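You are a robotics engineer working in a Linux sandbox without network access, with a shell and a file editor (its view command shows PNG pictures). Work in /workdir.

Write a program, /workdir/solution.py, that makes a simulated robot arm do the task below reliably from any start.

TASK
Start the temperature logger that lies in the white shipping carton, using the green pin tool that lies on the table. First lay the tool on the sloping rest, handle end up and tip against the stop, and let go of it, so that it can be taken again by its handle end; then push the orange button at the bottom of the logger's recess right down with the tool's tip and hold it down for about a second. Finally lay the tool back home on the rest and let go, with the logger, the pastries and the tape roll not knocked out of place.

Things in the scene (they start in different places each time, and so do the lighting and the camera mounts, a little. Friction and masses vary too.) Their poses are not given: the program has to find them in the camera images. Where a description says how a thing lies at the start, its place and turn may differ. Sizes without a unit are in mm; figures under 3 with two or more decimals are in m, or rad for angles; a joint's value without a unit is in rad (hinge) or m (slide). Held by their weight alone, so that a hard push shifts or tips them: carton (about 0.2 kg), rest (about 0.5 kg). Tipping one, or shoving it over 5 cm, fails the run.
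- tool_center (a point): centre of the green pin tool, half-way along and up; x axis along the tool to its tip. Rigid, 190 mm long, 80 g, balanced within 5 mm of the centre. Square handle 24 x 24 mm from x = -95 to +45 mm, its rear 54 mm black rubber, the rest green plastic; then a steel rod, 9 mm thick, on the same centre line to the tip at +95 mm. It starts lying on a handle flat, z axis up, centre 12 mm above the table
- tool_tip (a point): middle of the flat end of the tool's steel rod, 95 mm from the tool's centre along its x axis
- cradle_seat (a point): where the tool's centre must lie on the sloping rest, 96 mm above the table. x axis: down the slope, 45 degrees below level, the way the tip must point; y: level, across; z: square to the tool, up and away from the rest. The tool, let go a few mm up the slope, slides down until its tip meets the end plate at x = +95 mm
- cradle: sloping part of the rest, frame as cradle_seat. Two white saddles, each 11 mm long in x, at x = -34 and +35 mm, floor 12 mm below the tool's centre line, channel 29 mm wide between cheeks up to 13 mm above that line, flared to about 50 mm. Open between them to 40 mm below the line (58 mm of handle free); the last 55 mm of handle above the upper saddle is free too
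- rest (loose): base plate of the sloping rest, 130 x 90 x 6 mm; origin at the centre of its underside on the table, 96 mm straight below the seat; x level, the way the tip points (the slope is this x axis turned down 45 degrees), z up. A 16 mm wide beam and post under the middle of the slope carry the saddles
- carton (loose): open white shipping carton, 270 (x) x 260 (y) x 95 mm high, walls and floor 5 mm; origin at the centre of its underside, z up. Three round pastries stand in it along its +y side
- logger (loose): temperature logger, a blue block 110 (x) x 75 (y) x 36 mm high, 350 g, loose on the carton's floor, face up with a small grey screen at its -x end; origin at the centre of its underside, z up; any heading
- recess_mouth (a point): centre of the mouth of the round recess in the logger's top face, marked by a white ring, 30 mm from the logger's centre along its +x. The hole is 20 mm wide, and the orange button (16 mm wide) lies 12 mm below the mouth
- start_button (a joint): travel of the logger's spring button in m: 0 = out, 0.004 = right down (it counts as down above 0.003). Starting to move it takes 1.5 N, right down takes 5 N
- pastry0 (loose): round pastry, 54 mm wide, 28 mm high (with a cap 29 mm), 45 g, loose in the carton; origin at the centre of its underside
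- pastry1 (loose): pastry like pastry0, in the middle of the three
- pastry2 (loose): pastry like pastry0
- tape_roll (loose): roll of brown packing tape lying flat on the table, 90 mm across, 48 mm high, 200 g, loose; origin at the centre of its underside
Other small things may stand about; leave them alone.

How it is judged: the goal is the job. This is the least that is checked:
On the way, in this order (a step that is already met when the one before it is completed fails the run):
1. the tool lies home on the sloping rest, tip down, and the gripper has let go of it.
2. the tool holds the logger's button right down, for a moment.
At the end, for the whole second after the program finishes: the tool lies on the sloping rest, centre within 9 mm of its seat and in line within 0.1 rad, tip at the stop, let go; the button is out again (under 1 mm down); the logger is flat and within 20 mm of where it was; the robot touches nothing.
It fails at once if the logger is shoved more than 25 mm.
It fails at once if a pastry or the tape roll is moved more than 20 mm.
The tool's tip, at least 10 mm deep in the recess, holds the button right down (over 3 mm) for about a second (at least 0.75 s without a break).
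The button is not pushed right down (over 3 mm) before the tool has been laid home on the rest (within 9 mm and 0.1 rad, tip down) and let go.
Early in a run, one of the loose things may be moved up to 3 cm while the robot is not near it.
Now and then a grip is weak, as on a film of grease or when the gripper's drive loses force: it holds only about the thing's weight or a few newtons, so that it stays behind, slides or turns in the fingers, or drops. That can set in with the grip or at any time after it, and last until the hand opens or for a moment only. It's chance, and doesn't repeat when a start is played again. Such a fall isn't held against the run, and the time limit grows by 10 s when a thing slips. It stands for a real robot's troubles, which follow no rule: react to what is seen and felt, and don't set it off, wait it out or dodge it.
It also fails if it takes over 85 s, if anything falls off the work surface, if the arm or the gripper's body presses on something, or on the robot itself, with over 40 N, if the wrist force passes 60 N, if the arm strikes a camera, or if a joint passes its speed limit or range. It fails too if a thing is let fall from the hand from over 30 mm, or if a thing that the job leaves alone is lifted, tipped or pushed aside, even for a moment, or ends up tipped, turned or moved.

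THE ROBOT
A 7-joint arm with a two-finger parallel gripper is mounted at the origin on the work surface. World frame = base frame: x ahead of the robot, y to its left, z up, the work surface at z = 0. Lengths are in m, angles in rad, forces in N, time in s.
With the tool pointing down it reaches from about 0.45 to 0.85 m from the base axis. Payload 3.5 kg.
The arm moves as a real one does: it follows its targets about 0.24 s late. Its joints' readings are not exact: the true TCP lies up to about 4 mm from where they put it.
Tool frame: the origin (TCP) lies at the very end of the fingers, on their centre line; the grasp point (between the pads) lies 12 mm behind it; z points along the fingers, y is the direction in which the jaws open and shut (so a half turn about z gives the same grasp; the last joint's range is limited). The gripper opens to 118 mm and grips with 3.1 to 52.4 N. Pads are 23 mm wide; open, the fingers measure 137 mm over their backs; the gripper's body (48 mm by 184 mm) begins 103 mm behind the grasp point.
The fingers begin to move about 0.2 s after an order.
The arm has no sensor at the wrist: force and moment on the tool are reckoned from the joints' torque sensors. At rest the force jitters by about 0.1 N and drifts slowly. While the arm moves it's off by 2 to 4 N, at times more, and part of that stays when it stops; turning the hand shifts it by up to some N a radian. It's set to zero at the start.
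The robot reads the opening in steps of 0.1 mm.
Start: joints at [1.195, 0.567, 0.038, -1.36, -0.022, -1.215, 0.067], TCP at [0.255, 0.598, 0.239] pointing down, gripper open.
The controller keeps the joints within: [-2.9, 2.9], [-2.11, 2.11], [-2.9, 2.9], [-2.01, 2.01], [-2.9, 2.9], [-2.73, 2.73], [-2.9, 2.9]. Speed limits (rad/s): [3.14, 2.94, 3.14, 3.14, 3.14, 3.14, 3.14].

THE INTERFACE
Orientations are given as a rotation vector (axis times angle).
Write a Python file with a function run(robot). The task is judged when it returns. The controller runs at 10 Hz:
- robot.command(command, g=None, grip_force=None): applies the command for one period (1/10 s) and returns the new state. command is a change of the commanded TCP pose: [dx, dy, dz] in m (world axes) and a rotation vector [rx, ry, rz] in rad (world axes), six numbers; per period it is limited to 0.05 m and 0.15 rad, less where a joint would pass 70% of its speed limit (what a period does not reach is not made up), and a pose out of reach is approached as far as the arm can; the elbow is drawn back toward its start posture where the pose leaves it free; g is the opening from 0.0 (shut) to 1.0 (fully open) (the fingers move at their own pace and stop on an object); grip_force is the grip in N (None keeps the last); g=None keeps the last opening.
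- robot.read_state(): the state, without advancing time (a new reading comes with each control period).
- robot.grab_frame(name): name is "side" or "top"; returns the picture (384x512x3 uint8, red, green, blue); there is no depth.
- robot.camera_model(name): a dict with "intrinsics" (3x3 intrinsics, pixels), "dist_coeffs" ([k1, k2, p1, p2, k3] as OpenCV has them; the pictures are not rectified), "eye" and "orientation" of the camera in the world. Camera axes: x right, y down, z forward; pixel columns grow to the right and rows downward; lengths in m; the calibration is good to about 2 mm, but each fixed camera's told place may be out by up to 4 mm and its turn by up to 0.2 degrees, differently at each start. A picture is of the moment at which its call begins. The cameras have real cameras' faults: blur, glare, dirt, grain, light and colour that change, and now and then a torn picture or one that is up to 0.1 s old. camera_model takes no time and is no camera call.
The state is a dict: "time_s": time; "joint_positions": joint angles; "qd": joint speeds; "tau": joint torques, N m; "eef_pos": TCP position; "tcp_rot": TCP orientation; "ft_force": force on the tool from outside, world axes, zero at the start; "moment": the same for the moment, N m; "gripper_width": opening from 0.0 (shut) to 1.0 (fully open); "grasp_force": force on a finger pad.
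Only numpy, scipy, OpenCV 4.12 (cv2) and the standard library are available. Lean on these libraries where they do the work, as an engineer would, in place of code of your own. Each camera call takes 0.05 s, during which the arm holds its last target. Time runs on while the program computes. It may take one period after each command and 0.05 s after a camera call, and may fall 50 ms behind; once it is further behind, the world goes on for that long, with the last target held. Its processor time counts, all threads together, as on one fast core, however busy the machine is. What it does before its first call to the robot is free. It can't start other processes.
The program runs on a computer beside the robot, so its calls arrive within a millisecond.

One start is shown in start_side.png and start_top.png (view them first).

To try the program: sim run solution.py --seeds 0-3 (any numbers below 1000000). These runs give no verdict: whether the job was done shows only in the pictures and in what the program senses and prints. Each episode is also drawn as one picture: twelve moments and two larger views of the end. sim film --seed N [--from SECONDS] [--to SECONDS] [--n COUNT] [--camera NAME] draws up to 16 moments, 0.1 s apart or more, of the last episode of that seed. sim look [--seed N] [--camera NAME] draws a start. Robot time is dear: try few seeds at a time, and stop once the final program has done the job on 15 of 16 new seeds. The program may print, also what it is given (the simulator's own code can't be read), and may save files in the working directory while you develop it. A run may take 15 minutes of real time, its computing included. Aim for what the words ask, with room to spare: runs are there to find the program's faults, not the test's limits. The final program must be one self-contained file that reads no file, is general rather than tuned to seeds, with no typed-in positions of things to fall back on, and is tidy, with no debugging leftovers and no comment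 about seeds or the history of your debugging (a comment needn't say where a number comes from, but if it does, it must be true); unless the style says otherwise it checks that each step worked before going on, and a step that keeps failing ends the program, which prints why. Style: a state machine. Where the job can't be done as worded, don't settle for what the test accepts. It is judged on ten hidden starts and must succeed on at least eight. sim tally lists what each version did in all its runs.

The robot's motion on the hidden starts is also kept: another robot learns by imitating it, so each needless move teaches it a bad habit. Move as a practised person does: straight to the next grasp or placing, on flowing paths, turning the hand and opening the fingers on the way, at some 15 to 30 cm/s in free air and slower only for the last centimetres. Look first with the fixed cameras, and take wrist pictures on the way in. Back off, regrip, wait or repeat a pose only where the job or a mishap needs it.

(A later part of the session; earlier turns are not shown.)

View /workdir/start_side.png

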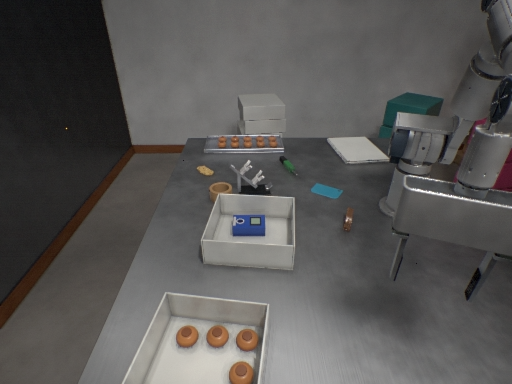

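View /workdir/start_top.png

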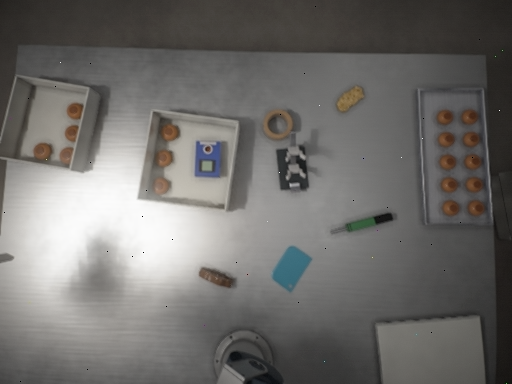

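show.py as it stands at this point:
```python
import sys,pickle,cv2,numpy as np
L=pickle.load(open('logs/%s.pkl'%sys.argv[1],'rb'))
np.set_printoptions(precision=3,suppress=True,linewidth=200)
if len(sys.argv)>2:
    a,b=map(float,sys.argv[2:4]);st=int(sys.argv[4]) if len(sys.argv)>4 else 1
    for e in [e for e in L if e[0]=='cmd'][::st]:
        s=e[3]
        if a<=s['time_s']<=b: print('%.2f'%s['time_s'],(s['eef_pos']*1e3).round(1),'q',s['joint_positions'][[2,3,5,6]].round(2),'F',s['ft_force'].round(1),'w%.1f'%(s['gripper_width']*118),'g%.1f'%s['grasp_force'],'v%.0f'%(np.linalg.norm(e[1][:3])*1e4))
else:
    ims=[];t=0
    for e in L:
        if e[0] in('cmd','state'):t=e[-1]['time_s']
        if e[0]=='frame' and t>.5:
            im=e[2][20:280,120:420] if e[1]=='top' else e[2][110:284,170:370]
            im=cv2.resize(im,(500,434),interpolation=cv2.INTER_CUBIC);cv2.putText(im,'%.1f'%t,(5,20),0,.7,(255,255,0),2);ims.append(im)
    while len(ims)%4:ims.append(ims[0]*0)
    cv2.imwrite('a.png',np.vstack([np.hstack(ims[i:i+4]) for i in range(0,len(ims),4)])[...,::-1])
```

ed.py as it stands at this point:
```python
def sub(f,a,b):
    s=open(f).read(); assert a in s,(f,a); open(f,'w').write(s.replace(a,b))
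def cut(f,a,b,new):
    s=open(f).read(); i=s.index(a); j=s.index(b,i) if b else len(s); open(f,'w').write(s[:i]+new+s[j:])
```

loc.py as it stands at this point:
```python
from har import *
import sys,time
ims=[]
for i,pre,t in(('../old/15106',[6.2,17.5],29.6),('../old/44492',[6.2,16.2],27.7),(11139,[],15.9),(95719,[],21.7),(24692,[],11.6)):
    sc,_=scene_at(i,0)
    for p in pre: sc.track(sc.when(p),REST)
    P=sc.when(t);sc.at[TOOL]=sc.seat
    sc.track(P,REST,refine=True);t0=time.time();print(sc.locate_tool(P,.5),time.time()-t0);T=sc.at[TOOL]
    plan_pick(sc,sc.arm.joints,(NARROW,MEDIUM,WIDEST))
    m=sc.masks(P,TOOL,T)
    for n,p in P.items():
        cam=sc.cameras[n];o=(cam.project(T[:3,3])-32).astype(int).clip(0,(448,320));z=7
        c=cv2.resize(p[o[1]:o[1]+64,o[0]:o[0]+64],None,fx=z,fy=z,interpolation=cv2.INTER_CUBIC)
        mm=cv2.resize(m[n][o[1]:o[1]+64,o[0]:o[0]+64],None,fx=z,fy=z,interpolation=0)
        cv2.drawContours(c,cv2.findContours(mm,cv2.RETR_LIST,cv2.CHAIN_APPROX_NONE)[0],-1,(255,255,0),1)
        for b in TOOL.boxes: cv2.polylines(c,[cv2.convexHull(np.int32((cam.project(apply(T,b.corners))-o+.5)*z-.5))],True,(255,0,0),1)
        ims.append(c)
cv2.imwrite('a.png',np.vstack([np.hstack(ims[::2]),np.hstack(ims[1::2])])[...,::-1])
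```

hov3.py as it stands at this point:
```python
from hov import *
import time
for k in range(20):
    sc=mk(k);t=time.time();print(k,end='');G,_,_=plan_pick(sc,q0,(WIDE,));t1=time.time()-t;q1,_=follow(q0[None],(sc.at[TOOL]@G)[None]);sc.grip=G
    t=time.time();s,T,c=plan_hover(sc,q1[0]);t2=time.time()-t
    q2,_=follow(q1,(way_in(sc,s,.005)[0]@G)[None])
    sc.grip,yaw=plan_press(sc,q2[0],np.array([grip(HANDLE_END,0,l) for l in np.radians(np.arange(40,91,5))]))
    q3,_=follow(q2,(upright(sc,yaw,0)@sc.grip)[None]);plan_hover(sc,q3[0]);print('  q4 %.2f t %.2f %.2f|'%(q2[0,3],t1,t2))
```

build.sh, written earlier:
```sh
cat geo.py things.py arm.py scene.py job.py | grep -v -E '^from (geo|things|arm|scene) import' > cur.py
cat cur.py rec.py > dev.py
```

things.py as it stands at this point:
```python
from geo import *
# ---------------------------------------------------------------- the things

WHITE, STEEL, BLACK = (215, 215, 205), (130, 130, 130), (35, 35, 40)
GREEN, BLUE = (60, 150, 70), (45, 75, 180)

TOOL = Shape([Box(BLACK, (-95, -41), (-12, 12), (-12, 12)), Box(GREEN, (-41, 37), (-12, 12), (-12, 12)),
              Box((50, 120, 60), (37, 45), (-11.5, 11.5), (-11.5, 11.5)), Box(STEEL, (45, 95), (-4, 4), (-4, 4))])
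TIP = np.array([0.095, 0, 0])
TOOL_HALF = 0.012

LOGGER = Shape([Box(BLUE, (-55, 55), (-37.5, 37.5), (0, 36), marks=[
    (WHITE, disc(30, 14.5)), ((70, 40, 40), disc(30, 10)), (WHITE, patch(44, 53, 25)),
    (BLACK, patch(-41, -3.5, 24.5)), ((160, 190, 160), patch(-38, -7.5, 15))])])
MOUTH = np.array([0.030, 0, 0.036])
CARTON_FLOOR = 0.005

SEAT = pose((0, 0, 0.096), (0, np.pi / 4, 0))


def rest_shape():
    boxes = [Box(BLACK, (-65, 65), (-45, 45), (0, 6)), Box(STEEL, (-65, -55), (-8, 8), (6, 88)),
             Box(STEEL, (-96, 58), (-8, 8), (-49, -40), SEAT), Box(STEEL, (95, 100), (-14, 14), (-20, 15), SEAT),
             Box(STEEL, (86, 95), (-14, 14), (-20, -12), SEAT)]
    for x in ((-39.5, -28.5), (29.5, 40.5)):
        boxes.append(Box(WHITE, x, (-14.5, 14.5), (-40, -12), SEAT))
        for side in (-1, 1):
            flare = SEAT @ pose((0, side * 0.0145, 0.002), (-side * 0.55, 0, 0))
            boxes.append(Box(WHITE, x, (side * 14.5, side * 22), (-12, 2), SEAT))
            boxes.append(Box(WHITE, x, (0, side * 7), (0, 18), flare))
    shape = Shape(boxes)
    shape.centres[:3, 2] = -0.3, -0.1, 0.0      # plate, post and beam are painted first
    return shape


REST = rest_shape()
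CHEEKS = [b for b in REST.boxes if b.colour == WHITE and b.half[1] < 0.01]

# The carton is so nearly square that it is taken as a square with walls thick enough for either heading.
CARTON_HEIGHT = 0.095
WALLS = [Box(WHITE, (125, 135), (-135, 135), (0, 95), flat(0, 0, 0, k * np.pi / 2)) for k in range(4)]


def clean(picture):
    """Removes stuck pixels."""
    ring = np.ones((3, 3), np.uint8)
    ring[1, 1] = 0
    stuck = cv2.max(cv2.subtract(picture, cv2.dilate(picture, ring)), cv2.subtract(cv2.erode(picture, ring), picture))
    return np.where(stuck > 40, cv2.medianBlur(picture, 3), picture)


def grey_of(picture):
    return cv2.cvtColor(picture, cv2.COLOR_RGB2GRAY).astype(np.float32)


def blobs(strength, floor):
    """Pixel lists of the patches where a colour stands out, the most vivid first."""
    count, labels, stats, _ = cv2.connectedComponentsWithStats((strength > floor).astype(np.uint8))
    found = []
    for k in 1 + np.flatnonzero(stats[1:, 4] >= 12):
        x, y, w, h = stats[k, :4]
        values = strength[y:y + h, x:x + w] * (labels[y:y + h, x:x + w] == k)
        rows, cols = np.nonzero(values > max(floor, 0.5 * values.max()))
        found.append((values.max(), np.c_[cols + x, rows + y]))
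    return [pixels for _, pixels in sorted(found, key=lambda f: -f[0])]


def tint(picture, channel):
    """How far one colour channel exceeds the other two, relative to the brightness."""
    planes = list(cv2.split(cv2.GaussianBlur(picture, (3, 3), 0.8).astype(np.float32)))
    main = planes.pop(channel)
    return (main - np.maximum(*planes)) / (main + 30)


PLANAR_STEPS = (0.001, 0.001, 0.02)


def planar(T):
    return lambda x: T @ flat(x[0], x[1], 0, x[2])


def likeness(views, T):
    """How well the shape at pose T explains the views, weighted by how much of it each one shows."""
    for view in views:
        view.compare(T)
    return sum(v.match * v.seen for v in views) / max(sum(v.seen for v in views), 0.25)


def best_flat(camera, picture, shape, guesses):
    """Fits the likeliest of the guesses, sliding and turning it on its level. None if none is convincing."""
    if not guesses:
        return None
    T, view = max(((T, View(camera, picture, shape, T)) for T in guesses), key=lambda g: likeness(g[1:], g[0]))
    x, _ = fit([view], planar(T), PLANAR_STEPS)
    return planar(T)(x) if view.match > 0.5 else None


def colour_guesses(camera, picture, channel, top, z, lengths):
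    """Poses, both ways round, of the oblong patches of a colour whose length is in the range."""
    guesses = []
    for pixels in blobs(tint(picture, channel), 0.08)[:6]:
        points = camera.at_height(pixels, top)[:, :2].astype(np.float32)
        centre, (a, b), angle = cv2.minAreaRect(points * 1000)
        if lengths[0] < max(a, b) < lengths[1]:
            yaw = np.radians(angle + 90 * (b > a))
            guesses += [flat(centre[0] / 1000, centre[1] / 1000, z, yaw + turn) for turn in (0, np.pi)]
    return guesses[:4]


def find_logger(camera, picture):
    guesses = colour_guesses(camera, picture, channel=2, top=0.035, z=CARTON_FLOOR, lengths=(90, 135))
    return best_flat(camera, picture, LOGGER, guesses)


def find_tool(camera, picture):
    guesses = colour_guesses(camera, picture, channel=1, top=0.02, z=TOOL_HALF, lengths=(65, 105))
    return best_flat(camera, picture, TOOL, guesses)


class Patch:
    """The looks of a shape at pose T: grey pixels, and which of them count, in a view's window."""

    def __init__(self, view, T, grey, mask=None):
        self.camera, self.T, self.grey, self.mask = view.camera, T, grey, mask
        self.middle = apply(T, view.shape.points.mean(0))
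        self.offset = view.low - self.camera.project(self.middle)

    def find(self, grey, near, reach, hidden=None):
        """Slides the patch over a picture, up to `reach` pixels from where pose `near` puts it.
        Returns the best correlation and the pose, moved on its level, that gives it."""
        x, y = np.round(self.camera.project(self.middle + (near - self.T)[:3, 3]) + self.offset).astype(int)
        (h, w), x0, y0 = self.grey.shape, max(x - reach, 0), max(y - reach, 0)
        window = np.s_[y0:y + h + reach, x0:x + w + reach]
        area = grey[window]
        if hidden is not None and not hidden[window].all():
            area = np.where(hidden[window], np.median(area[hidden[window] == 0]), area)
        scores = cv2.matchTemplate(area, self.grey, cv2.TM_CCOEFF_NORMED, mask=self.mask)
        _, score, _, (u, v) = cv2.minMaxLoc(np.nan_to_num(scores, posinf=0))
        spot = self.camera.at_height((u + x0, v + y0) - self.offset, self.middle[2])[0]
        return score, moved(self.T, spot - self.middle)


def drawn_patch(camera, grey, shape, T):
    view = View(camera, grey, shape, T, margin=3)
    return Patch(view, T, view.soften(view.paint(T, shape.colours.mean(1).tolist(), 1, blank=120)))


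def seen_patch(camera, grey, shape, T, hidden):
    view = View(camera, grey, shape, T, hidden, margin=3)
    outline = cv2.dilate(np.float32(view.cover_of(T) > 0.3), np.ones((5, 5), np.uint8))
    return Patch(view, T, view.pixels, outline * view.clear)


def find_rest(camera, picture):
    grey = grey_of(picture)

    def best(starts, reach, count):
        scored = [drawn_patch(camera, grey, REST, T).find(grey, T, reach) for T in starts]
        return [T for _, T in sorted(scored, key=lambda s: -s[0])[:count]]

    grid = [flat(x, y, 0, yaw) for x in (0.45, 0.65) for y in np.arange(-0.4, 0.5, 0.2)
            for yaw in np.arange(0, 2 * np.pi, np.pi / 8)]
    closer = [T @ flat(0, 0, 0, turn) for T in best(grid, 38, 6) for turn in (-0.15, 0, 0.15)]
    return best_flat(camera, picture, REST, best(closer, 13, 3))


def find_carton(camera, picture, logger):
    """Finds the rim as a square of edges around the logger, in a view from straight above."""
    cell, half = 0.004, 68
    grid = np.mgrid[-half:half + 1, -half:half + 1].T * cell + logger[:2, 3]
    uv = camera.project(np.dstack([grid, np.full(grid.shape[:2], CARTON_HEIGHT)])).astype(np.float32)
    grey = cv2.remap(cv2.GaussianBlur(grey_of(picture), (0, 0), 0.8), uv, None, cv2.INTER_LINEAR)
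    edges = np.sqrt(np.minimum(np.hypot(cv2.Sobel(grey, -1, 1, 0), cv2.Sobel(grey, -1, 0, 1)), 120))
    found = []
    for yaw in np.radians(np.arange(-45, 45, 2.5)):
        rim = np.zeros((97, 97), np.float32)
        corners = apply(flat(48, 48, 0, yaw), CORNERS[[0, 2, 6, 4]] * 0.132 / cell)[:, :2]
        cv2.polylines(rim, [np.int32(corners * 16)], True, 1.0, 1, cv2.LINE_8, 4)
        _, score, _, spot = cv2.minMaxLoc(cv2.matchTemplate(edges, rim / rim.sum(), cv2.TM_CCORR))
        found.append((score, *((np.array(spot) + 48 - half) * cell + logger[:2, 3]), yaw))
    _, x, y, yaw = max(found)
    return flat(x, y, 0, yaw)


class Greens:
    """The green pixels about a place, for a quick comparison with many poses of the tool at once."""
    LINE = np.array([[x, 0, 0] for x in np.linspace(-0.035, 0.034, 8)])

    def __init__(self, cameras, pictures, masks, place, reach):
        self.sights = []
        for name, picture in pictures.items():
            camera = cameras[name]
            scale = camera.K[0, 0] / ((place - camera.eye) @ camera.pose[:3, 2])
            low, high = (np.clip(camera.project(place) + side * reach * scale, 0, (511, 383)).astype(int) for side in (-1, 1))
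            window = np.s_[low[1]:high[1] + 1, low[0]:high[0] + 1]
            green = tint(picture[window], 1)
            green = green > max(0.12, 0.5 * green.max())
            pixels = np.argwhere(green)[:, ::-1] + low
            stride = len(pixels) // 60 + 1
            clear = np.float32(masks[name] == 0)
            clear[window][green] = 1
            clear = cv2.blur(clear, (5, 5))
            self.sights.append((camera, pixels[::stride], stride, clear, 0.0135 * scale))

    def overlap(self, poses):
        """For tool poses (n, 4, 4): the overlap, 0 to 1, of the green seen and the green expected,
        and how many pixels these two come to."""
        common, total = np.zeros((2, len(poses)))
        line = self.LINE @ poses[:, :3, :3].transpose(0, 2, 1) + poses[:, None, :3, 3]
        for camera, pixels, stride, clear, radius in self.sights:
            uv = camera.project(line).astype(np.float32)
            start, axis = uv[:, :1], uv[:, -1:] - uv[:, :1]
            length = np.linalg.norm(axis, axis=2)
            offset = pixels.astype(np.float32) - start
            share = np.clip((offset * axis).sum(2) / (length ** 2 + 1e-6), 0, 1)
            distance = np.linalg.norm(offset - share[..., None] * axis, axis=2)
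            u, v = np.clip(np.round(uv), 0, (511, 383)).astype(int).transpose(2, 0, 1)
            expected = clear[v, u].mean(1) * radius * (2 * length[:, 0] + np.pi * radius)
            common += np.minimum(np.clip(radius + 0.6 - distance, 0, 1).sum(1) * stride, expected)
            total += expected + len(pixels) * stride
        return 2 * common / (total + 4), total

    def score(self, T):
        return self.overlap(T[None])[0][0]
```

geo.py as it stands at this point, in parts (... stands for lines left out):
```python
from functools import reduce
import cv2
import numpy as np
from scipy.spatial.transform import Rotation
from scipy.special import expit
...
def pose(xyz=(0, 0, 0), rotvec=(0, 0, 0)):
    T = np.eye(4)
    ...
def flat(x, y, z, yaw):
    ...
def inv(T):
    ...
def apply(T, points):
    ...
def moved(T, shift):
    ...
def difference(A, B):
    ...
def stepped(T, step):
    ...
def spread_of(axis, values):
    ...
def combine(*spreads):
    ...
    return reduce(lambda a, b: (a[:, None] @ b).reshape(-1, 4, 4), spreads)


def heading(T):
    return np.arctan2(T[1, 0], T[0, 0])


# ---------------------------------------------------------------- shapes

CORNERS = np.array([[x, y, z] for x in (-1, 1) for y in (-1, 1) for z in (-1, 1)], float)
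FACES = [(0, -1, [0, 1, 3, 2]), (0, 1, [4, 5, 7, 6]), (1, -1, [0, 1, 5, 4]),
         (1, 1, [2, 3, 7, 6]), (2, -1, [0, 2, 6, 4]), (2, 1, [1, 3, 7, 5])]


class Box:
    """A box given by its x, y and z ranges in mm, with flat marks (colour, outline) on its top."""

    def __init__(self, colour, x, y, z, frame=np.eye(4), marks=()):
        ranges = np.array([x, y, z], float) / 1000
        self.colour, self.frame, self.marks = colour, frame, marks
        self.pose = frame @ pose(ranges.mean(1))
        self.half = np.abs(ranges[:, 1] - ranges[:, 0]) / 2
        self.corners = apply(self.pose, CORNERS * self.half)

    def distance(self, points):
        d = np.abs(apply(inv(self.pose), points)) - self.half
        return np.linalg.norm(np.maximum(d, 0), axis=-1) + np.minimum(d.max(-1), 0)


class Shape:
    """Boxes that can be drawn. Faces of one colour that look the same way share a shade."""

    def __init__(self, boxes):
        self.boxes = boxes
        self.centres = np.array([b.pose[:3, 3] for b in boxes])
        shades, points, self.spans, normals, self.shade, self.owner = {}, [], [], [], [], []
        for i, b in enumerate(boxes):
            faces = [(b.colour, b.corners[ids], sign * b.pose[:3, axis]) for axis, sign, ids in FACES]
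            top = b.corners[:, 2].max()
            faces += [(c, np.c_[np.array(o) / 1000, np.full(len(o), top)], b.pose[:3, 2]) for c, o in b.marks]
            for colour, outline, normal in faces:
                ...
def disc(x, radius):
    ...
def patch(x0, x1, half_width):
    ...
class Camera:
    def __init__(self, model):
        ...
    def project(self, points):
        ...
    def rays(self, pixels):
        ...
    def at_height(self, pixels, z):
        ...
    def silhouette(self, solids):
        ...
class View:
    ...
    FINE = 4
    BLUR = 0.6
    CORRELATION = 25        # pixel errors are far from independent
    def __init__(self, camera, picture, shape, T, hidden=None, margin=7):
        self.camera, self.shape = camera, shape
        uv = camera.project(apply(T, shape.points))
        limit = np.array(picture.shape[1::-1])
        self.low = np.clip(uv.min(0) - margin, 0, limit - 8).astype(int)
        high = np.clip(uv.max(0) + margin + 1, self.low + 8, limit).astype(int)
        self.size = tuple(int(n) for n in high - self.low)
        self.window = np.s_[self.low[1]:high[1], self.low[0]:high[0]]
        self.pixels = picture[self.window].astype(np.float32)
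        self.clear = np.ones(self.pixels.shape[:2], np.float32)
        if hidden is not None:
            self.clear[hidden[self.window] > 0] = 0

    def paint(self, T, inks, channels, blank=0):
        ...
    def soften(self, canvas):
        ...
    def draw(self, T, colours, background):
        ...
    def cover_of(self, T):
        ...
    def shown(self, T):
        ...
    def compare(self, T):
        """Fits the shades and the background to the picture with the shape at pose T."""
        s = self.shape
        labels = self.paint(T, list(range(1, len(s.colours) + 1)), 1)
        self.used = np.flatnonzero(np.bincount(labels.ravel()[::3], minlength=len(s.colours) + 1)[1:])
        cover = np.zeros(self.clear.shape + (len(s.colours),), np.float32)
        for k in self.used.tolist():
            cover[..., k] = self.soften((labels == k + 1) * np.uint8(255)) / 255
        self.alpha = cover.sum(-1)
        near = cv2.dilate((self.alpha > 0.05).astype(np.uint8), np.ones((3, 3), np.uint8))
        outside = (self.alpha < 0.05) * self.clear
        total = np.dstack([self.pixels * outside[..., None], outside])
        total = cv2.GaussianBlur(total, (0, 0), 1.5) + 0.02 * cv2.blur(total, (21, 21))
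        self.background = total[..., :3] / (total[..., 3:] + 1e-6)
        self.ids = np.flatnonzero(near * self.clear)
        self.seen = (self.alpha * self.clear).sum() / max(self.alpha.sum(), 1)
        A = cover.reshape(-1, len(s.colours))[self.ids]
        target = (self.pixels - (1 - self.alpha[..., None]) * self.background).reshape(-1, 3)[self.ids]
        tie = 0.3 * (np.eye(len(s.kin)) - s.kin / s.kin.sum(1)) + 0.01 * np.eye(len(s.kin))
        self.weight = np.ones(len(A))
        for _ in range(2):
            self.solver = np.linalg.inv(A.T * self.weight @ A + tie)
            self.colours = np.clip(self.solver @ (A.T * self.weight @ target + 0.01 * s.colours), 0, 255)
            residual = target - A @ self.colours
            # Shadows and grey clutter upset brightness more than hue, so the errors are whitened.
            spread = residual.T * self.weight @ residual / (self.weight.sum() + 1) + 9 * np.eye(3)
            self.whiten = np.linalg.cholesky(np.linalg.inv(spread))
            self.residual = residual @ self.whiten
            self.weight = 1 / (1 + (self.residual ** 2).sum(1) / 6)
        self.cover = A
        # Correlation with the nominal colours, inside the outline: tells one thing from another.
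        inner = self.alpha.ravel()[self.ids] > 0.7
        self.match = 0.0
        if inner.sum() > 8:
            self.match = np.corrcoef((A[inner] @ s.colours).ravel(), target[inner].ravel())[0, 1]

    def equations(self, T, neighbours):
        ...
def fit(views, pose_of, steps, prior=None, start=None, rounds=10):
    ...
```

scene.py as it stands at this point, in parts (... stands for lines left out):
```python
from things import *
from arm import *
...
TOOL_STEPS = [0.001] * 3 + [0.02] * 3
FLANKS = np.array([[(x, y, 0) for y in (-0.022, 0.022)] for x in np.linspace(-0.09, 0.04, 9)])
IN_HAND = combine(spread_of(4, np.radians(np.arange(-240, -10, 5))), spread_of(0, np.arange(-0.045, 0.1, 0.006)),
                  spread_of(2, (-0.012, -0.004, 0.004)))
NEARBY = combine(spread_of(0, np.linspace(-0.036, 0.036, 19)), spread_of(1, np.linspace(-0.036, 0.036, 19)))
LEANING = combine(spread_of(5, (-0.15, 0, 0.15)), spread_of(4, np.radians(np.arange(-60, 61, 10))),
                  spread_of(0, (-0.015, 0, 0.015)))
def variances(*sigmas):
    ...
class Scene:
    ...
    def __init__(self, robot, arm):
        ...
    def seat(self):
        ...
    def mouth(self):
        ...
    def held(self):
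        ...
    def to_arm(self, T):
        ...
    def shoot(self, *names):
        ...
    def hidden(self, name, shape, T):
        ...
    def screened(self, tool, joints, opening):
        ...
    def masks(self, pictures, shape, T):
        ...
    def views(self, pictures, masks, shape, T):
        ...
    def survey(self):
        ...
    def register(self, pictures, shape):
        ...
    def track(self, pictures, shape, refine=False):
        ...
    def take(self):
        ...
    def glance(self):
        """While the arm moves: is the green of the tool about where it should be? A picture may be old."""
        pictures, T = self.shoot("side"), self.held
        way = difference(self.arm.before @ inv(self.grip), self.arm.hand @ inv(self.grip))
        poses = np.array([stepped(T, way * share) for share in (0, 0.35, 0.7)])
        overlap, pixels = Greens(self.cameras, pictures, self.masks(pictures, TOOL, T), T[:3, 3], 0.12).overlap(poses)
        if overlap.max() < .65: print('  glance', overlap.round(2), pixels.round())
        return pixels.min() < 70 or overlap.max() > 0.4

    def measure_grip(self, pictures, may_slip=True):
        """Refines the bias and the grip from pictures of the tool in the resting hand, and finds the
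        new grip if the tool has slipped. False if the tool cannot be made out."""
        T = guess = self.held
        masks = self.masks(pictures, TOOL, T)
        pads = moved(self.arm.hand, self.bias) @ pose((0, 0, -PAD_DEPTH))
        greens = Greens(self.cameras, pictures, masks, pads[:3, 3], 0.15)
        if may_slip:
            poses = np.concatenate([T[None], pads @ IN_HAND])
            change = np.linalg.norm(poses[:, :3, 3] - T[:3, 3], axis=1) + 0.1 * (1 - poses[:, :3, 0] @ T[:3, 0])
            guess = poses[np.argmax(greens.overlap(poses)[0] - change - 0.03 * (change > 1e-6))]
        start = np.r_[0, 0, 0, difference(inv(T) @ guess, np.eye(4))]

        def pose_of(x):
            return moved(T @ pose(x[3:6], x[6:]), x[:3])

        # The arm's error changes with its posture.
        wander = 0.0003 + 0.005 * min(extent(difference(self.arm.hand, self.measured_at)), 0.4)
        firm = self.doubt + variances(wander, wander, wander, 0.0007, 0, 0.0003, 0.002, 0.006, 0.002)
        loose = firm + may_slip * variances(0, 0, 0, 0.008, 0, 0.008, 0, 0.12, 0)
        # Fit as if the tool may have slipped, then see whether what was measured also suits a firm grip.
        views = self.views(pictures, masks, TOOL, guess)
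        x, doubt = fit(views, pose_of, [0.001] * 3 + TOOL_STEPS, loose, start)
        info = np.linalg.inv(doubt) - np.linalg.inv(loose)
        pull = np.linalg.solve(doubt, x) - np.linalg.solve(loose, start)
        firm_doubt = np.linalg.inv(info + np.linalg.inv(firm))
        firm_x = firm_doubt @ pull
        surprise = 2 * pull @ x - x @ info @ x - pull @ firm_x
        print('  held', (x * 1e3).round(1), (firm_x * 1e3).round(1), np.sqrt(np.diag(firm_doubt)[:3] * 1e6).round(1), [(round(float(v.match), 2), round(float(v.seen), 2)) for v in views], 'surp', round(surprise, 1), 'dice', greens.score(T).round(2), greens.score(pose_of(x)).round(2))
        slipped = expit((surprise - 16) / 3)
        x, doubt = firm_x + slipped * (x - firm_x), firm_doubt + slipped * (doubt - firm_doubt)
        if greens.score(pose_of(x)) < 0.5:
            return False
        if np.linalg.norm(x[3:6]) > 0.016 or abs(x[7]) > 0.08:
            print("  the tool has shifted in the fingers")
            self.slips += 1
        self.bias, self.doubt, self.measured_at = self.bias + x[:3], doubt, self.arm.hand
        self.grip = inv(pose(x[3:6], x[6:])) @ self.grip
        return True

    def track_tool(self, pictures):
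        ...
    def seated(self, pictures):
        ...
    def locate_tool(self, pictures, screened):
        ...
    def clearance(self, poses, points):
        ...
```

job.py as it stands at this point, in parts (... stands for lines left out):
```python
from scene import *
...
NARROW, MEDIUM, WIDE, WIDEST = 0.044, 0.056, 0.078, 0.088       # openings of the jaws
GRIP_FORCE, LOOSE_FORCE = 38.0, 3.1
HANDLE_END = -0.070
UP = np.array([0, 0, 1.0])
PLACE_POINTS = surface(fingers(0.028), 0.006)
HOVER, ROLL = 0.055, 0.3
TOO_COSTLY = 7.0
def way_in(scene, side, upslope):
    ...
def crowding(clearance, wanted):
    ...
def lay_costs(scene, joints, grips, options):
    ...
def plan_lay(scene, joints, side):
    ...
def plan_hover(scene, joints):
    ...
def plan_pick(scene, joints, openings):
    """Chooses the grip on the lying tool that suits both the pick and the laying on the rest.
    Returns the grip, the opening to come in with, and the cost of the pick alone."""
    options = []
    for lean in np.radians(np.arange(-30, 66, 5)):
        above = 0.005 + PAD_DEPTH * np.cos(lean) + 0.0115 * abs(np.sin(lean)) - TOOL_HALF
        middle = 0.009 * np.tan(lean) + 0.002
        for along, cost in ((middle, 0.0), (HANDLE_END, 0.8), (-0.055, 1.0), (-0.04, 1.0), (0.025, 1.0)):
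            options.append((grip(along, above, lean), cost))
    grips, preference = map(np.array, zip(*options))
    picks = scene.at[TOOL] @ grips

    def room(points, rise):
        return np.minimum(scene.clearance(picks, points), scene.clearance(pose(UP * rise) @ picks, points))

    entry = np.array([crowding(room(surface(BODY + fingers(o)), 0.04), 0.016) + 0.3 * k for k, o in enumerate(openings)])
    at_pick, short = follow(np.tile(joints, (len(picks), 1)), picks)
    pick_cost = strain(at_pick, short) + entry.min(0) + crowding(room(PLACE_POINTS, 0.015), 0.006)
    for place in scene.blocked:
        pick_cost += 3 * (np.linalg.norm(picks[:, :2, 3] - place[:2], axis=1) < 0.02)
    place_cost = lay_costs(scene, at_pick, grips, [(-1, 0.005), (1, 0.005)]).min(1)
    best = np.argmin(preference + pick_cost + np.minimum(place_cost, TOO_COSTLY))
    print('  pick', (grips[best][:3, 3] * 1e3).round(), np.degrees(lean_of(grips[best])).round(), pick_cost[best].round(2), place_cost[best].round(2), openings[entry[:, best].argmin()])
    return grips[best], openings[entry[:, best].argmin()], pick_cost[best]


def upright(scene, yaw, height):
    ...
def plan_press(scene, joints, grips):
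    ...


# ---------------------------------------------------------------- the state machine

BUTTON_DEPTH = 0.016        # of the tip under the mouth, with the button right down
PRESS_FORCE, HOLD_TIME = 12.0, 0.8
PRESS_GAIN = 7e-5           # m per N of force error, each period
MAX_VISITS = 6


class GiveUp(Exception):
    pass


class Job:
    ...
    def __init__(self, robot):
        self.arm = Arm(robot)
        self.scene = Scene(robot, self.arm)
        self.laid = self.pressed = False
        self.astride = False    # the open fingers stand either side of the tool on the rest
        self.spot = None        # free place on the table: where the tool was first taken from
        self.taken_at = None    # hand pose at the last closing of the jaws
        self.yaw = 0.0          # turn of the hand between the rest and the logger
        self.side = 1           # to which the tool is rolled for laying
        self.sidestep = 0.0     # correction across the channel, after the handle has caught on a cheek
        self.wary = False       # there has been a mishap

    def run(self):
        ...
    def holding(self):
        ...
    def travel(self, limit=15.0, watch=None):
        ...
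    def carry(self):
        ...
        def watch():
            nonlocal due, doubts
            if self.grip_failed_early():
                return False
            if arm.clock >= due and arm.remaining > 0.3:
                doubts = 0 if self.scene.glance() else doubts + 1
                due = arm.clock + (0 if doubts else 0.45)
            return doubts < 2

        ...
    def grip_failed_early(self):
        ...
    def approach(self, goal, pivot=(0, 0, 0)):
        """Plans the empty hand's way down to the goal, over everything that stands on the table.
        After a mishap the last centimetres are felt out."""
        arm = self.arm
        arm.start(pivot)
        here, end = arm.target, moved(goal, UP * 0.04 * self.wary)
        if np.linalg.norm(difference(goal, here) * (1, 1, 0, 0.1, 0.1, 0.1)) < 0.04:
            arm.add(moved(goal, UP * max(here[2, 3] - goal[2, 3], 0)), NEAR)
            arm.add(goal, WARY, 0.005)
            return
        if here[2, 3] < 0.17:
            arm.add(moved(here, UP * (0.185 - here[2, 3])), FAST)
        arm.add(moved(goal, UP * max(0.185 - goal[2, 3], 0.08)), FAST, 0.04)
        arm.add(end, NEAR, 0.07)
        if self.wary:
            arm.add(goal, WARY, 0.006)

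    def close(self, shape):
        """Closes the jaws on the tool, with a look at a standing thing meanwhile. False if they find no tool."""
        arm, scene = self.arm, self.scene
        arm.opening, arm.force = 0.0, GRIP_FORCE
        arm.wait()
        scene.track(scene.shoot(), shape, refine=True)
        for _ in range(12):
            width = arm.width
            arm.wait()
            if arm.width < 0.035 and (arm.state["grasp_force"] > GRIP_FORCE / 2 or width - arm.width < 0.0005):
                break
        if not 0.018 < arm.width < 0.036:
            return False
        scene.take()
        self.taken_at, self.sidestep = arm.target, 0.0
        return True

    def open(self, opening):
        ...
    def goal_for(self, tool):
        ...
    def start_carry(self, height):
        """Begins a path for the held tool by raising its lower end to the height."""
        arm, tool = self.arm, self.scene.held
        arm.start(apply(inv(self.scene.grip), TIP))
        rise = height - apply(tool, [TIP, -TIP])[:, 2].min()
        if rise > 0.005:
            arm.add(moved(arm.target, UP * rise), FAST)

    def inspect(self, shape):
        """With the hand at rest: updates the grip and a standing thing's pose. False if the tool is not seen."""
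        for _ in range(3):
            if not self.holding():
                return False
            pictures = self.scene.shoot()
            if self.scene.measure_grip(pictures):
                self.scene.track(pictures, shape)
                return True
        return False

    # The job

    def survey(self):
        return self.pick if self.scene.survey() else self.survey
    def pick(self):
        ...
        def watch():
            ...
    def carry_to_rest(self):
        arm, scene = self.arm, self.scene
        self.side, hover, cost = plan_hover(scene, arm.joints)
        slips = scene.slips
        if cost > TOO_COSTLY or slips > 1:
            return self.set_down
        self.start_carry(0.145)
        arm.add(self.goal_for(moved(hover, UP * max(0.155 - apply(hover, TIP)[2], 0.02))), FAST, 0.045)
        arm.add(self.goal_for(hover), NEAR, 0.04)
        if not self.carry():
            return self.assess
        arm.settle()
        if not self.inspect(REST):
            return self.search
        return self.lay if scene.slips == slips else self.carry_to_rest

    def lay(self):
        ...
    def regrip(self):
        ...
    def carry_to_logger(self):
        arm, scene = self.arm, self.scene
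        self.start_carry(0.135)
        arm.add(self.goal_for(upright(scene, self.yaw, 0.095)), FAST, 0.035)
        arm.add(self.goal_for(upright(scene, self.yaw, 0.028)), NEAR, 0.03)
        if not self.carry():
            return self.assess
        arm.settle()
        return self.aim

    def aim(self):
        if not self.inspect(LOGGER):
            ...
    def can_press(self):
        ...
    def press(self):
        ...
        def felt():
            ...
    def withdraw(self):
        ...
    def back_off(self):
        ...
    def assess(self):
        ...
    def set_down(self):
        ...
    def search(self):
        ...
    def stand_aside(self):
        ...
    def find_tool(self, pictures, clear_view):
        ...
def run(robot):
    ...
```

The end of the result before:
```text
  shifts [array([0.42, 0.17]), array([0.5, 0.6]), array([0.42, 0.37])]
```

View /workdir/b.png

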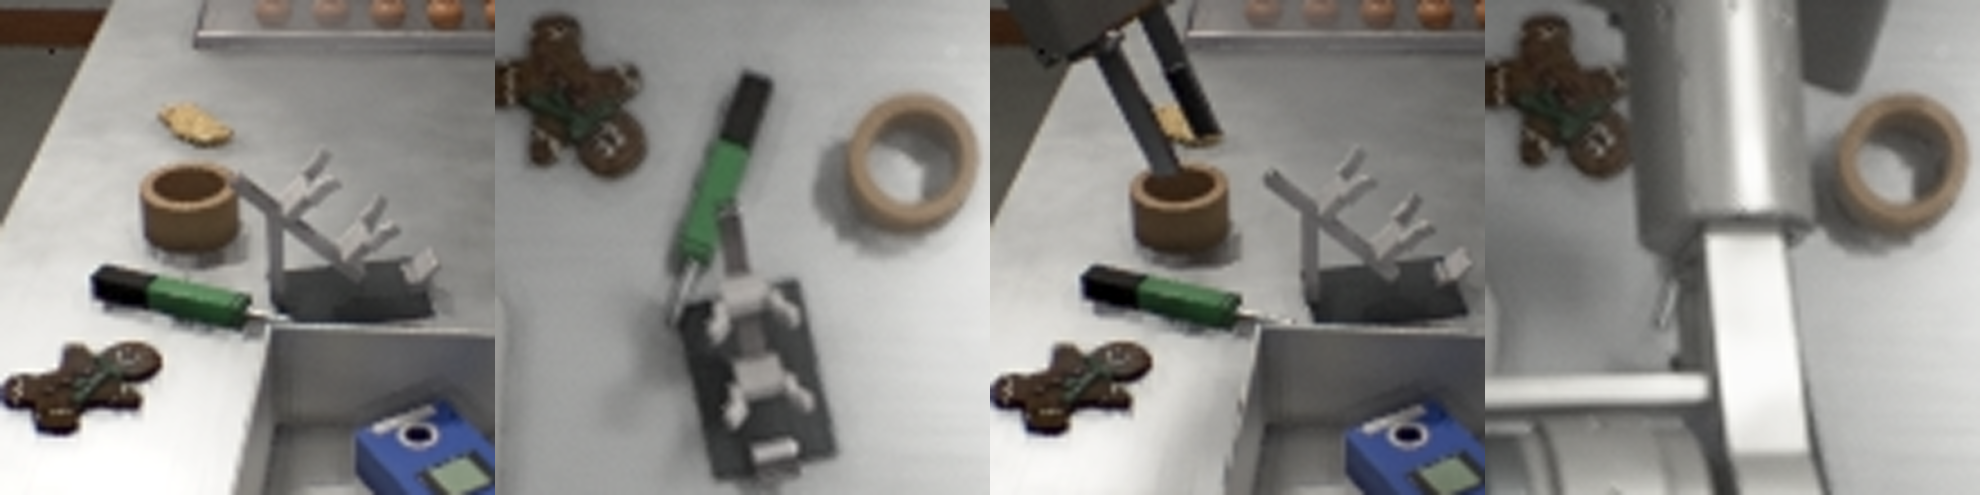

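```bash
cd /workdir && export OPENBLAS_NUM_THREADS=1 && python show.py 19204 27.3 29.0 | cut -c1-100; cp cur.py cur_prev.py; cat > conv2.py <<'E'
import sys
exec(open('replay.py').read().split('ims=[]')[0])
import copy
a,b=map(float,sys.argv[2:4]);f=Scene.measure_grip;F=cur.fit;ims=[]
def g(s,p,**k):
    if a<s.arm.state['time_s']<b:
        for r in(10,30):
            cur.fit=lambda *x,**kw:F(*x,rounds=r);f(copy.copy(s),p)
        cur.fit=F;c=copy.copy(s);f(c,p)
        for n,im in p.items():
            cam=s.cameras[n];T=s.held;o=(cam.project(T[:3,3])-32).astype(int);z=8
            im=cv2.resize(im[o[1]:o[1]+64,o[0]:o[0]+64],None,fx=z,fy=z,interpolation=cv2.INTER_CUBIC);im=(255*(im/255)**.7).astype('uint8')
            for bx in TOOL.boxes:cv2.polylines(im,[cv2.convexHull(np.int32((cam.project(apply(c.held,bx.corners))-o+.5)*z-.5))],True,(255,0,0),1)
            ims.append(im)
    return f(s,p,**k)
Scene.measure_grip=g
try: run(R())
except End: pass
cv2.imwrite('a.png',np.hstack(ims[:4])[...,::-1])
E
python conv2.py 19204 31 34 | sed -n '/27.9 s/,/34.1 s/p'
```

View /workdir/a.png

```text
27.32 [ 439.9 -136.4  136.3] q [-0.08 -1.66 -1.26 -0.27] F [ 1.1  1.7 -0.6] w56.0 g0.0 v4
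27.43 [ 440.7 -135.7  134.7] q [-0.09 -1.66 -1.27 -0.22] F [1.5 1.7 0.3] w56.0 g0.0 v0
27.52 [ 440.5 -135.5  134.3] q [-0.09 -1.65 -1.27 -0.2 ] F [-0.4  2.3  0.7] w56.0 g0.0 v0
27.79 [ 439.1 -136.   135.5] q [-0.1  -1.65 -1.28 -0.18] F [-2.2  0.8  0.1] w27.0 g0.0 v0
27.89 [ 439.  -136.   135.5] q [-0.1  -1.65 -1.28 -0.18] F [-1.8  0.8 -0. ] w23.8 g37.6 v0
27.99 [ 438.8 -136.3  135.7] q [-0.1  -1.65 -1.28 -0.18] F [-1.3  1.2 -1. ] w23.8 g37.6 v50
28.09 [ 437.8 -136.6  136.4] q [-0.1  -1.65 -1.28 -0.18] F [-0.5  0.6 -2.1] w23.8 g37.6 v152
28.19 [ 436.4 -136.7  141.6] q [-0.1  -1.65 -1.3  -0.18] F [-0.5  2.2 -2.6] w23.8 g37.6 v248
28.29 [ 437.2 -135.9  156.1] q [-0.09 -1.63 -1.33 -0.18] F [-1.3  1.4 -3.4] w23.8 g28.5 v274
28.44 [ 438.9 -135.3  186.7] q [-0.09 -1.6  -1.39 -0.18] F [-0.9  1.9 -2.7] w23.8 g38.0 v284
28.54 [ 439.1 -134.8  206.5] q [-0.09 -1.58 -1.43 -0.17] F [-1.7  1.8 -3.2] w23.8 g38.0 v77
28.64 [ 440.2 -134.5  223.9] q [-0.09 -1.56 -1.46 -0.16] F [-0.   0.4 -1.6] w23.8 g38.0 v73
28.74 [ 442.  -133.8  235.1] q [-0.09 -1.55 -1.48 -0.13] F [-1.6  1.  -3.1] w23.8 g38.0 v101
28.89 [ 446.5 -124.8  244.2] q [-0.09 -1.55 -1.48 -0.07] F [-0.2 -0.5 -2.1] w23.8 g38.0 v176
28.99 [ 450.5 -117.7  249.1] q [-0.1  -1.55 -1.47 -0.  ] F [-1.1 -1.5 -2.2] w23.8 g38.0 v121
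 27.9 s  carry_to_logger
 31.6 s  aim
  held [ 1.3 -0.5  0.1  0.3 -0.  -1.9  0.2 47.3 -0.3] [ 1.5 -1.   0.2  0.1 -0.1 -0.3 -0.5 30.8 -1. ] [0.4 0.9 1.6] [(0.68, 0.76), (0.84, 0.5)] surp 15.6 dice 0.73 0.74
  held [ 0.8 -0.1 -0.1  0.1 -0.1 -4.   0.2 65.8 -0.2] [ 1.1 -1.2 -0.7 -0.7 -0.2 -1.3 -0.5 40.1 -1.5] [0.4 1.  1.4] [(0.69, 0.75), (0.84, 0.53)] surp 31.5 dice 0.73 0.73
  held [ 1.3 -0.5  0.1  0.3 -0.  -1.9  0.2 47.3 -0.3] [ 1.5 -1.   0.2  0.1 -0.1 -0.3 -0.5 30.8 -1. ] [0.4 0.9 1.6] [(0.68, 0.76), (0.84, 0.5)] surp 15.6 dice 0.73 0.74
  held [ 1.3 -0.5  0.1  0.3 -0.  -1.9  0.2 47.3 -0.3] [ 1.5 -1.   0.2  0.1 -0.1 -0.3 -0.5 30.8 -1. ] [0.4 0.9 1.6] [(0.68, 0.76), (0.84, 0.5)] surp 15.6 dice 0.73 0.74
  patch side 0.88 0.95 [0. 0.]
  patch top 0.81 0.84 [0. 0.]
 31.7 s  press
  contact [0.3 0.4 0.7] [-0.2 -0.3 14.5]
  the press failed: 14.5 N at -1 mm
 33.2 s  back_off
 33.6 s  assess
  held [-0.3 -0.1 -0.1  0.2 -0.  -3.1  0.2 32.6  0.2] [-0.2 -0.  -0.  -0.  -0.1 -1.5  0.4 12.6 -0.6] [0.3 0.9 1.2] [(0.68, 0.77), (0.76, 0.45)] surp 13.1 dice 0.76 0.75
  patch side 0.54 0.83 [-2. -6.]
  patch top 1.0 0.93 [0. 0.]
 34.1 s  aim
```

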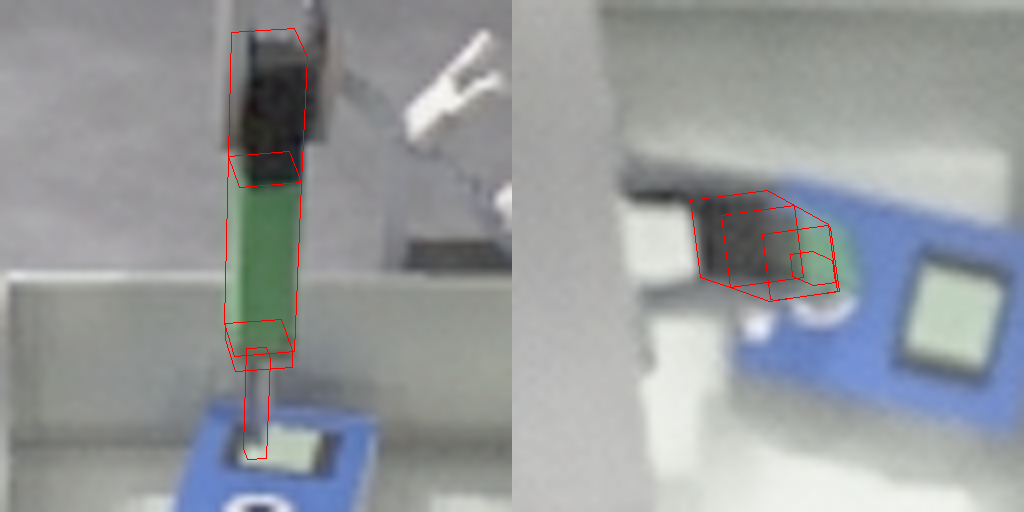

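```bash
cd /workdir && export OPENBLAS_NUM_THREADS=1 && python - <<'E'
from ed import *
import re
s=open('things.py').read()
i=s.index('def clean(');j=s.index('PLANAR_STEPS =')
block=s[i:j];open('things.py','w').write(s[:i]+s[j:])
block+='''def greenest(picture):
    """Mask of the greenest pixels. Glare and dirt can leave very little of the colour."""
    green = tint(picture, 1)
    green -= np.median(green)
    return green > max(0.022, 0.5 * green.max())


'''
sub('geo.py','# ---------------------------------------------------------------- shapes\n','# ---------------------------------------------------------------- pictures\n\n'+block+'# ---------------------------------------------------------------- shapes\n')
sub('geo.py','''    """Boxes that can be drawn. Faces of one colour that look the same way share a shade."""

    def __init__(self, boxes):
        self.boxes = boxes
''','''    """Boxes that can be drawn. Faces of one colour that look the same way share a shade.
    `own` may pick out the pixels of a picture that can only belong to the shape."""

    def __init__(self, boxes, own=None):
        self.boxes, self.own = boxes, own
''')
sub('geo.py','''            self.clear[hidden[self.window] > 0] = 0
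''','''            self.clear[hidden[self.window] > 0] = 0
        self.backdrop = self.clear * ~shape.own(picture[self.window]) if shape.own else self.clear
''')
sub('geo.py','(self.alpha < 0.05) * self.clear\n','(self.alpha < 0.05) * self.backdrop\n')
sub('things.py','Box(STEEL, (45, 95), (-4, 4), (-4, 4))])','Box(STEEL, (45, 95), (-4, 4), (-4, 4))],\n             own=greenest)')
sub('things.py','''            green = tint(picture[window], 1)
            green = green > max(0.12, 0.5 * green.max())
''','''            green = greenest(picture[window])
''')
sub('things.py','''            expected = clear[v, u].mean(1) * radius * (2 * length[:, 0] + np.pi * radius)
''','''            # Seen from behind, the black end covers the green.
            sight = poses[:, :3, 3] - camera.eye
            away = np.maximum((poses[:, :3, 0] * sight).sum(1) / np.linalg.norm(sight, axis=1), 0)
            expected = clear[v, u].mean(1) * radius * (2 * length[:, 0] + np.pi * radius * (1 - away ** 4))
''')
sub('scene.py','''        if greens.score(pose_of(x)) < 0.5:
            return False
''','''        if slipped > 0.5 and greens.score(pose_of(x)) < 0.45:
            return False
''')
sub('scene.py','[0.001] * 3 + TOOL_STEPS, loose, start)','[0.001] * 3 + TOOL_STEPS, loose, start, rounds=16)')
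sub('scene.py','''        overlap, pixels = Greens(self.cameras, pictures, self.masks(pictures, TOOL, T), T[:3, 3], 0.12).overlap(poses)
''','''        greens = Greens(self.cameras, pictures, self.masks(pictures, TOOL, T), T[:3, 3], 0.15)
        overlap, pixels = greens.overlap(poses)
''')
sub('scene.py','''        """While the arm moves: is the green of the tool about where it should be? A picture may be old."""''','''        """While the arm moves: False if the tool's green shows where it should not be. A picture may be old."""''')
sub('scene.py','return pixels.min() < 70 or overlap.max() > 0.4','return greens.count < 25 or overlap.max() > 0.4')
sub('things.py','        self.sights = []\n','        self.sights, self.count = [], 0\n')
sub('things.py','            stride = len(pixels)','            self.count += len(pixels)\n            stride = len(pixels)')
cut('job.py','    def inspect','    # The job','''    def inspect(self, shape):
        """With the hand at rest: updates the grip and a standing thing's pose. False if the tool is gone."""
        for _ in range(3):
            pictures = self.scene.shoot()
            if not self.holding() or self.scene.measure_grip(pictures):
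                break
        self.scene.track(pictures, shape)
        return self.holding()

''')
sub('job.py','''    def room(points, rise):
        return np.minimum(scene.clearance(picks, points), scene.clearance(pose(UP * rise) @ picks, points))

    entry = np.array([crowding(room(surface(BODY + fingers(o)), 0.04), 0.016) + 0.3 * k for k, o in enumerate(openings)])
''','''    def room(points, rises):
        return np.min([scene.clearance(pose(UP * rise) @ picks, points) for rise in rises], 0)

    body = room(surface(BODY), (0, 0.03))
    jaws = [room(surface(fingers(opening), 0.012), np.arange(0, 0.13, 0.02)) for opening in openings]
    entry = crowding(np.minimum(body, jaws), 0.016) + 0.3 * np.arange(len(openings))[:, None]
''')
sub('job.py','room(PLACE_POINTS, 0.015)','room(PLACE_POINTS, (0, 0.015))')
sub('job.py','arm.add(end, NEAR, 0.07)','arm.add(end, NEAR, 0.03 if self.wary else 0.07)')
sub('job.py','''            if self.grip_failed_early():
                return False
            if arm.clock >= due and arm.remaining > 0.3:''','''            if self.grip_failed_early():
                return False
            if arm.clock >= due and arm.remaining > 0.3 and self.false_alarms < 2:''')
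sub('job.py','''        arm.settle()
        if scene.grip is None or not self.inspect(REST):
            return self.search
''','''        arm.settle()
        slips = scene.slips
        if scene.grip is None or not self.inspect(REST):
            return self.search
        self.false_alarms += scene.slips == slips
''')
sub('job.py',"        self.wary = False ","        self.false_alarms = 0   # stops at which the tool was found to be well in hand\n        self.wary = False ")
sub('job.py','self.taken_at, self.sidestep = arm.target, 0.0','self.taken_at, self.sidestep, self.false_alarms = arm.target, 0.0, 0')
sub('job.py','MAX_VISITS = 6','MAX_VISITS = 8')
E
sh build.sh; python conv2.py 19204 31 32 | grep -A3 '31.6 s';python loc.py | grep -E 'located|pick'; python hov3.py | tr -d '\n' | tr '|' '\n' | sed 's/hover.*q4/q4/'; for i in 67933 47886 71273 24692; do python replay.py $i 2>&1| grep -E ' s  |held|seated|glance|track T' | head -32 | cut -c1-200; echo; done
```

```text
  located [406. -68.  69.] [-175.   40.] [1.84, 1.32]
  pick [-46.   0.   2.] 50.0 6.14 2.31 0.088
  located [534. -97.  70.] [-178.   41.] [1.76, 1.32]
  pick [22.  0.  2.] 50.0 3.62 1.12 0.088
  located [ 602. -181.   56.] [173. -32.] [1.33, 1.26]
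  pick [20.  0. -2.] -25.0 5.89 97.72 0.088
  located [568. 316.  45.] [-51.  -2.] [1.7, 1.71]
  pick [15.  0. -0.] 35.0 0.0 0.01 0.044
  located [ 588. -219.   12.] [122.  -1.] [1.74, 1.73]
  pick [15.  0. -0.] 35.0 0.0 0.0 0.044
0  pick [-63.   0.  -0.] 35.0 0.19 0.48 0.078  q4 -1.86 t 0.12 0.03
1  pick [-62.   0.   0.] 40.0 0.26 1.03 0.078  q4 -1.93 t 0.18 0.03
2  pick [15.  0. -0.] 35.0 0.0 0.0 0.078  q4 -1.72 t 0.11 0.03
3  pick [17.  0.  0.] 40.0 0.4 0.32 0.078  q4 -1.83 t 0.10 0.03
4  pick [17.  0.  0.] 40.0 0.0 0.21 0.078  q4 -1.80 t 0.10 0.03
5  pick [-62.   0.   1.] 45.0 0.28 0.2 0.078  q4 -1.81 t 0.10 0.02
6  pick [-61.   0.   2.] 50.0 0.0 0.0 0.078  q4 -1.77 t 0.10 0.03
7  pick [-60.   0.   2.] 55.0 0.17 0.16 0.078  q4 -1.80 t 0.10 0.02
8  pick [15.  0. -0.] 35.0 0.0 0.0 0.078  q4 -1.63 t 0.10 0.03
9  pick [15.  0. -0.] 35.0 0.0 0.01 0.078  q4 -1.73 t 0.10 0.03
10  pick [17.  0.  0.] 40.0 0.0 0.99 0.078  q4 -1.93 t 0.12 0.02
11  pick [19.  0.  1.] 45.0 0.0 0.63 0.078  q4 -1.83 t 0.10 0.04
12  pick [15.  0. -0.] 35.0 0.0 0.0 0.078  q4 -1.52 t 0.10 0.02
13  pick [17.  0.  0.] 40.0 0.0 0.43 0.078  q4 -1.85 t 0.10 0.03
14  pick [-59.   0.   3.] 65.0 0.0 0.0 0.078  q4 -1.67 t 0.12 0.03
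15  pick [15.  0. -0.] 35.0 0.0 0.0 0.078  q4 -1.71 t 0.10 0.03
16  pick [-65.   0.  -2.] 25.0 0.0 0.0 0.078  q4 -1.49 t 0.16 0.04
17  pick [-62.   0.   1.] 45.0 0.0 0.01 0.078  q4 -1.79 t 0.10 0.03
18  pick [22.  0.  2.] 50.0 0.49 2.54 0.078  q4 -1.97 t 0.10 0.03
19  pick [19.  0.  1.] 45.0 0.01 0.81 0.078  q4 -1.86 t 0.11 0.03
  0.0 s  survey
  0.2 s  pick
  track T ['top'] 0.0 0.9 458.0 [ -8. -27.]
  track T ['side'] 0.77 0.85 192.0 [ 2. -9.]
  held [-0.8  1.  -1.6 -2.6 -0.   0.5  0.   2.9 -0.6] [-0.8  1.  -1.6 -2.6 -0.   0.5  0.   2.9 -0.6] [2.  2.4 3.4] [(0.03, 0.67)] surp 0.6 dice 0.54 0.5
  6.3 s  carry_to_rest
  glance [0.62 0.59 0.42] [ 91.  95. 108.]
  held [ -0.4   0.9   0.2  -1.6  -0.    3.8   0.4 -24.8   1.8] [ -0.8   0.9   0.9  -1.4  -0.1   3.    0.3 -13.3   0.7] [0.9 0.6 1.2] [(0.16, 0.7), (0.67, 0.51)] surp 7.3 dice 0.84 0.89
  9.4 s  lay
  seated [ 1.5  0.6  2.3 -0.4  2.8  1.3] [(0.24, 0.41)] 0.85
 11.7 s  regrip
 14.5 s  back_off
 15.0 s  assess
 16.0 s  search
  seated [ 0.6 -2.4 -0.8  0.5  9.5  9.1] [(-0.31, 0.46), (-0.21, 0.82)] 0.0

  0.0 s  survey
  0.2 s  pick
  track T ['top'] 0.88 0.91 491.0 [-2. -4.]
  track T ['side'] 0.88 0.89 209.0 [ 4. -2.]
  held [ 0.2  1.6 -1.8 -0.4 -0.  -0.2  0.3  3.7 -0.7] [ 0.2  1.6 -1.8 -0.4 -0.  -0.2  0.3  3.7 -0.7] [1.9 2.3 3.7] [(0.83, 0.62)] surp 1.0 dice 0.18 0.19
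  6.5 s  carry_to_rest
  held [ 1.2 -0.6 -1.6 -0.8  0.   5.1  0.1 -9.9  1.6] [ 1.1 -0.8 -1.5 -0.4 -0.   4.1  0.6  0.6  0.7] [0.9 0.7 1.5] [(0.82, 0.73), (0.76, 0.47)] surp 4.0 dice 0.88 0.94
  9.6 s  lay
  seated [ 2.1  0.3  1.6 -0.3 18.7 -0.7] [(0.86, 0.41)] 0.9
 11.9 s  regrip
 13.4 s  carry_to_logger
 17.1 s  aim
  held [ 2.4  0.2  0.3 -2.2 -0.  -1.   0.4 11.8  1.3] [ 2.5 -0.   0.6 -2.1 -0.1 -0.4  0.3  5.9  1. ] [0.5 1.1 1.2] [(0.85, 0.66), (0.61, 0.51)] surp 2.8 dice 0.58 0.57
 17.2 s  press
 20.7 s  carry_to_rest
  held [ -0.6  -1.6   0.3  -2.9  -0.1   0.7   0.3 -16.4  -0.4] [-0.1 -1.6  0.8 -1.9 -0.1  0.2  0.3 -5.8 -0.5] [0.8 0.6 1.1] [(0.9, 0.68), (0.87, 0.43)] surp 4.6 dice 0.9 0.9
 24.0 s  lay
 26.0 s  withdraw
  seated [-3.2 -2.   2.  -1.6 11.3 -2.6] [(0.84, 0.51), (0.91, 0.59)] 0.88

  0.0 s  survey
  0.2 s  pick
  track T ['top'] 0.94 0.95 481.0 [ 4. -1.]
  track T ['side'] 0.88 0.9 251.0 [ 3. -5.]
  held [ 0.2 -0.2 -0.1  0.6  0.  -0.   0.  -0.4  0. ] [ 0.2 -0.2 -0.1  0.6  0.  -0.   0.  -0.4  0. ] [2.5 2.1 3.8] [(0.85, 0.54)] surp 0.0 dice 0.56 0.56
  6.1 s  carry_to_rest
  held [ 3.  -0.2  1.9  1.9  0.   4.3  0.5 -7.9  1.1] [ 2.6 -0.4  0.8  1.4  0.   3.6  0.8  2.1  1.8] [0.9 0.6 1.5] [(0.81, 0.65), (0.77, 0.42)] surp 8.6 dice 0.79 0.85
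  9.2 s  lay
  seated [ 0.4 -0.2  0.1 -1.  13.2  3. ] [(0.71, 0.35), (0.77, 0.57)] 0.8
 11.5 s  regrip
 13.4 s  carry_to_logger
 16.7 s  aim
  held [-2.1 -1.3 -1.8 -7.6  0.  -7.5 -0.1 54.2  0.1] [-0.9 -3.   0.5 -4.6 -0.2 -5.2 -0.3 23.5 -2.4] [0.5 1.1 1.2] [(0.68, 0.58), (0.63, 0.41)] surp 37.9 dice 0.68 0.78
 16.8 s  press
 19.9 s  carry_to_rest
  held [-0.4 -0.4  0.7  0.9 -0.1  1.9  0.5 14.4 -1.7] [-1.1 -0.3  1.4  1.2 -0.1  0.6  0.8  5.6 -1.4] [0.7 0.5 0.9] [(0.87, 0.57), (0.89, 0.49)] surp 3.3 dice 0.84 0.88
 23.1 s  lay
 25.1 s  withdraw
  seated [-1.1 -0.9  0.8  0.3 -6.  -5.2] [(0.71, 0.38), (0.87, 0.77)] 0.89

  0.0 s  survey
  0.2 s  pick
  track T ['top'] 0.3 0.94 496.0 [18.  2.]
  track T ['side'] 0.85 0.9 186.0 [ 4. -7.]
  held [-2.2  0.  -0.  -1.5  0.  -0.  -0.1 -1.3 -0. ] [-2.2  0.  -0.  -1.5  0.  -0.  -0.1 -1.3 -0. ] [1.1 2.8 3.7] [(0.85, 0.44)] surp 0.3 dice 0.83 0.86
  5.7 s  carry_to_rest
  glance [0.16 0.11 0.09] [216. 208. 199.]
  glance [0. 0. 0.] [166. 154. 144.]
  7.8 s  assess
  8.6 s  search
  seated [ -1.1  -1.6  -1.8   1.2 -17.1   6.6] [(0.34, 0.62), (-0.23, 0.76)] 0.0
  track T ['side', 'top'] 0.0 0.08 499.0 [ 50. -11.]

Traceback (most recent call last):
  File "/workdir/conv2.py", line 19, in <module>
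    cv2.imwrite('a.png',np.hstack(ims[:4])[...,::-1])
                        ~~~~~~~~~^^^^^^^^^
ValueError: need at least one array to concatenate
```

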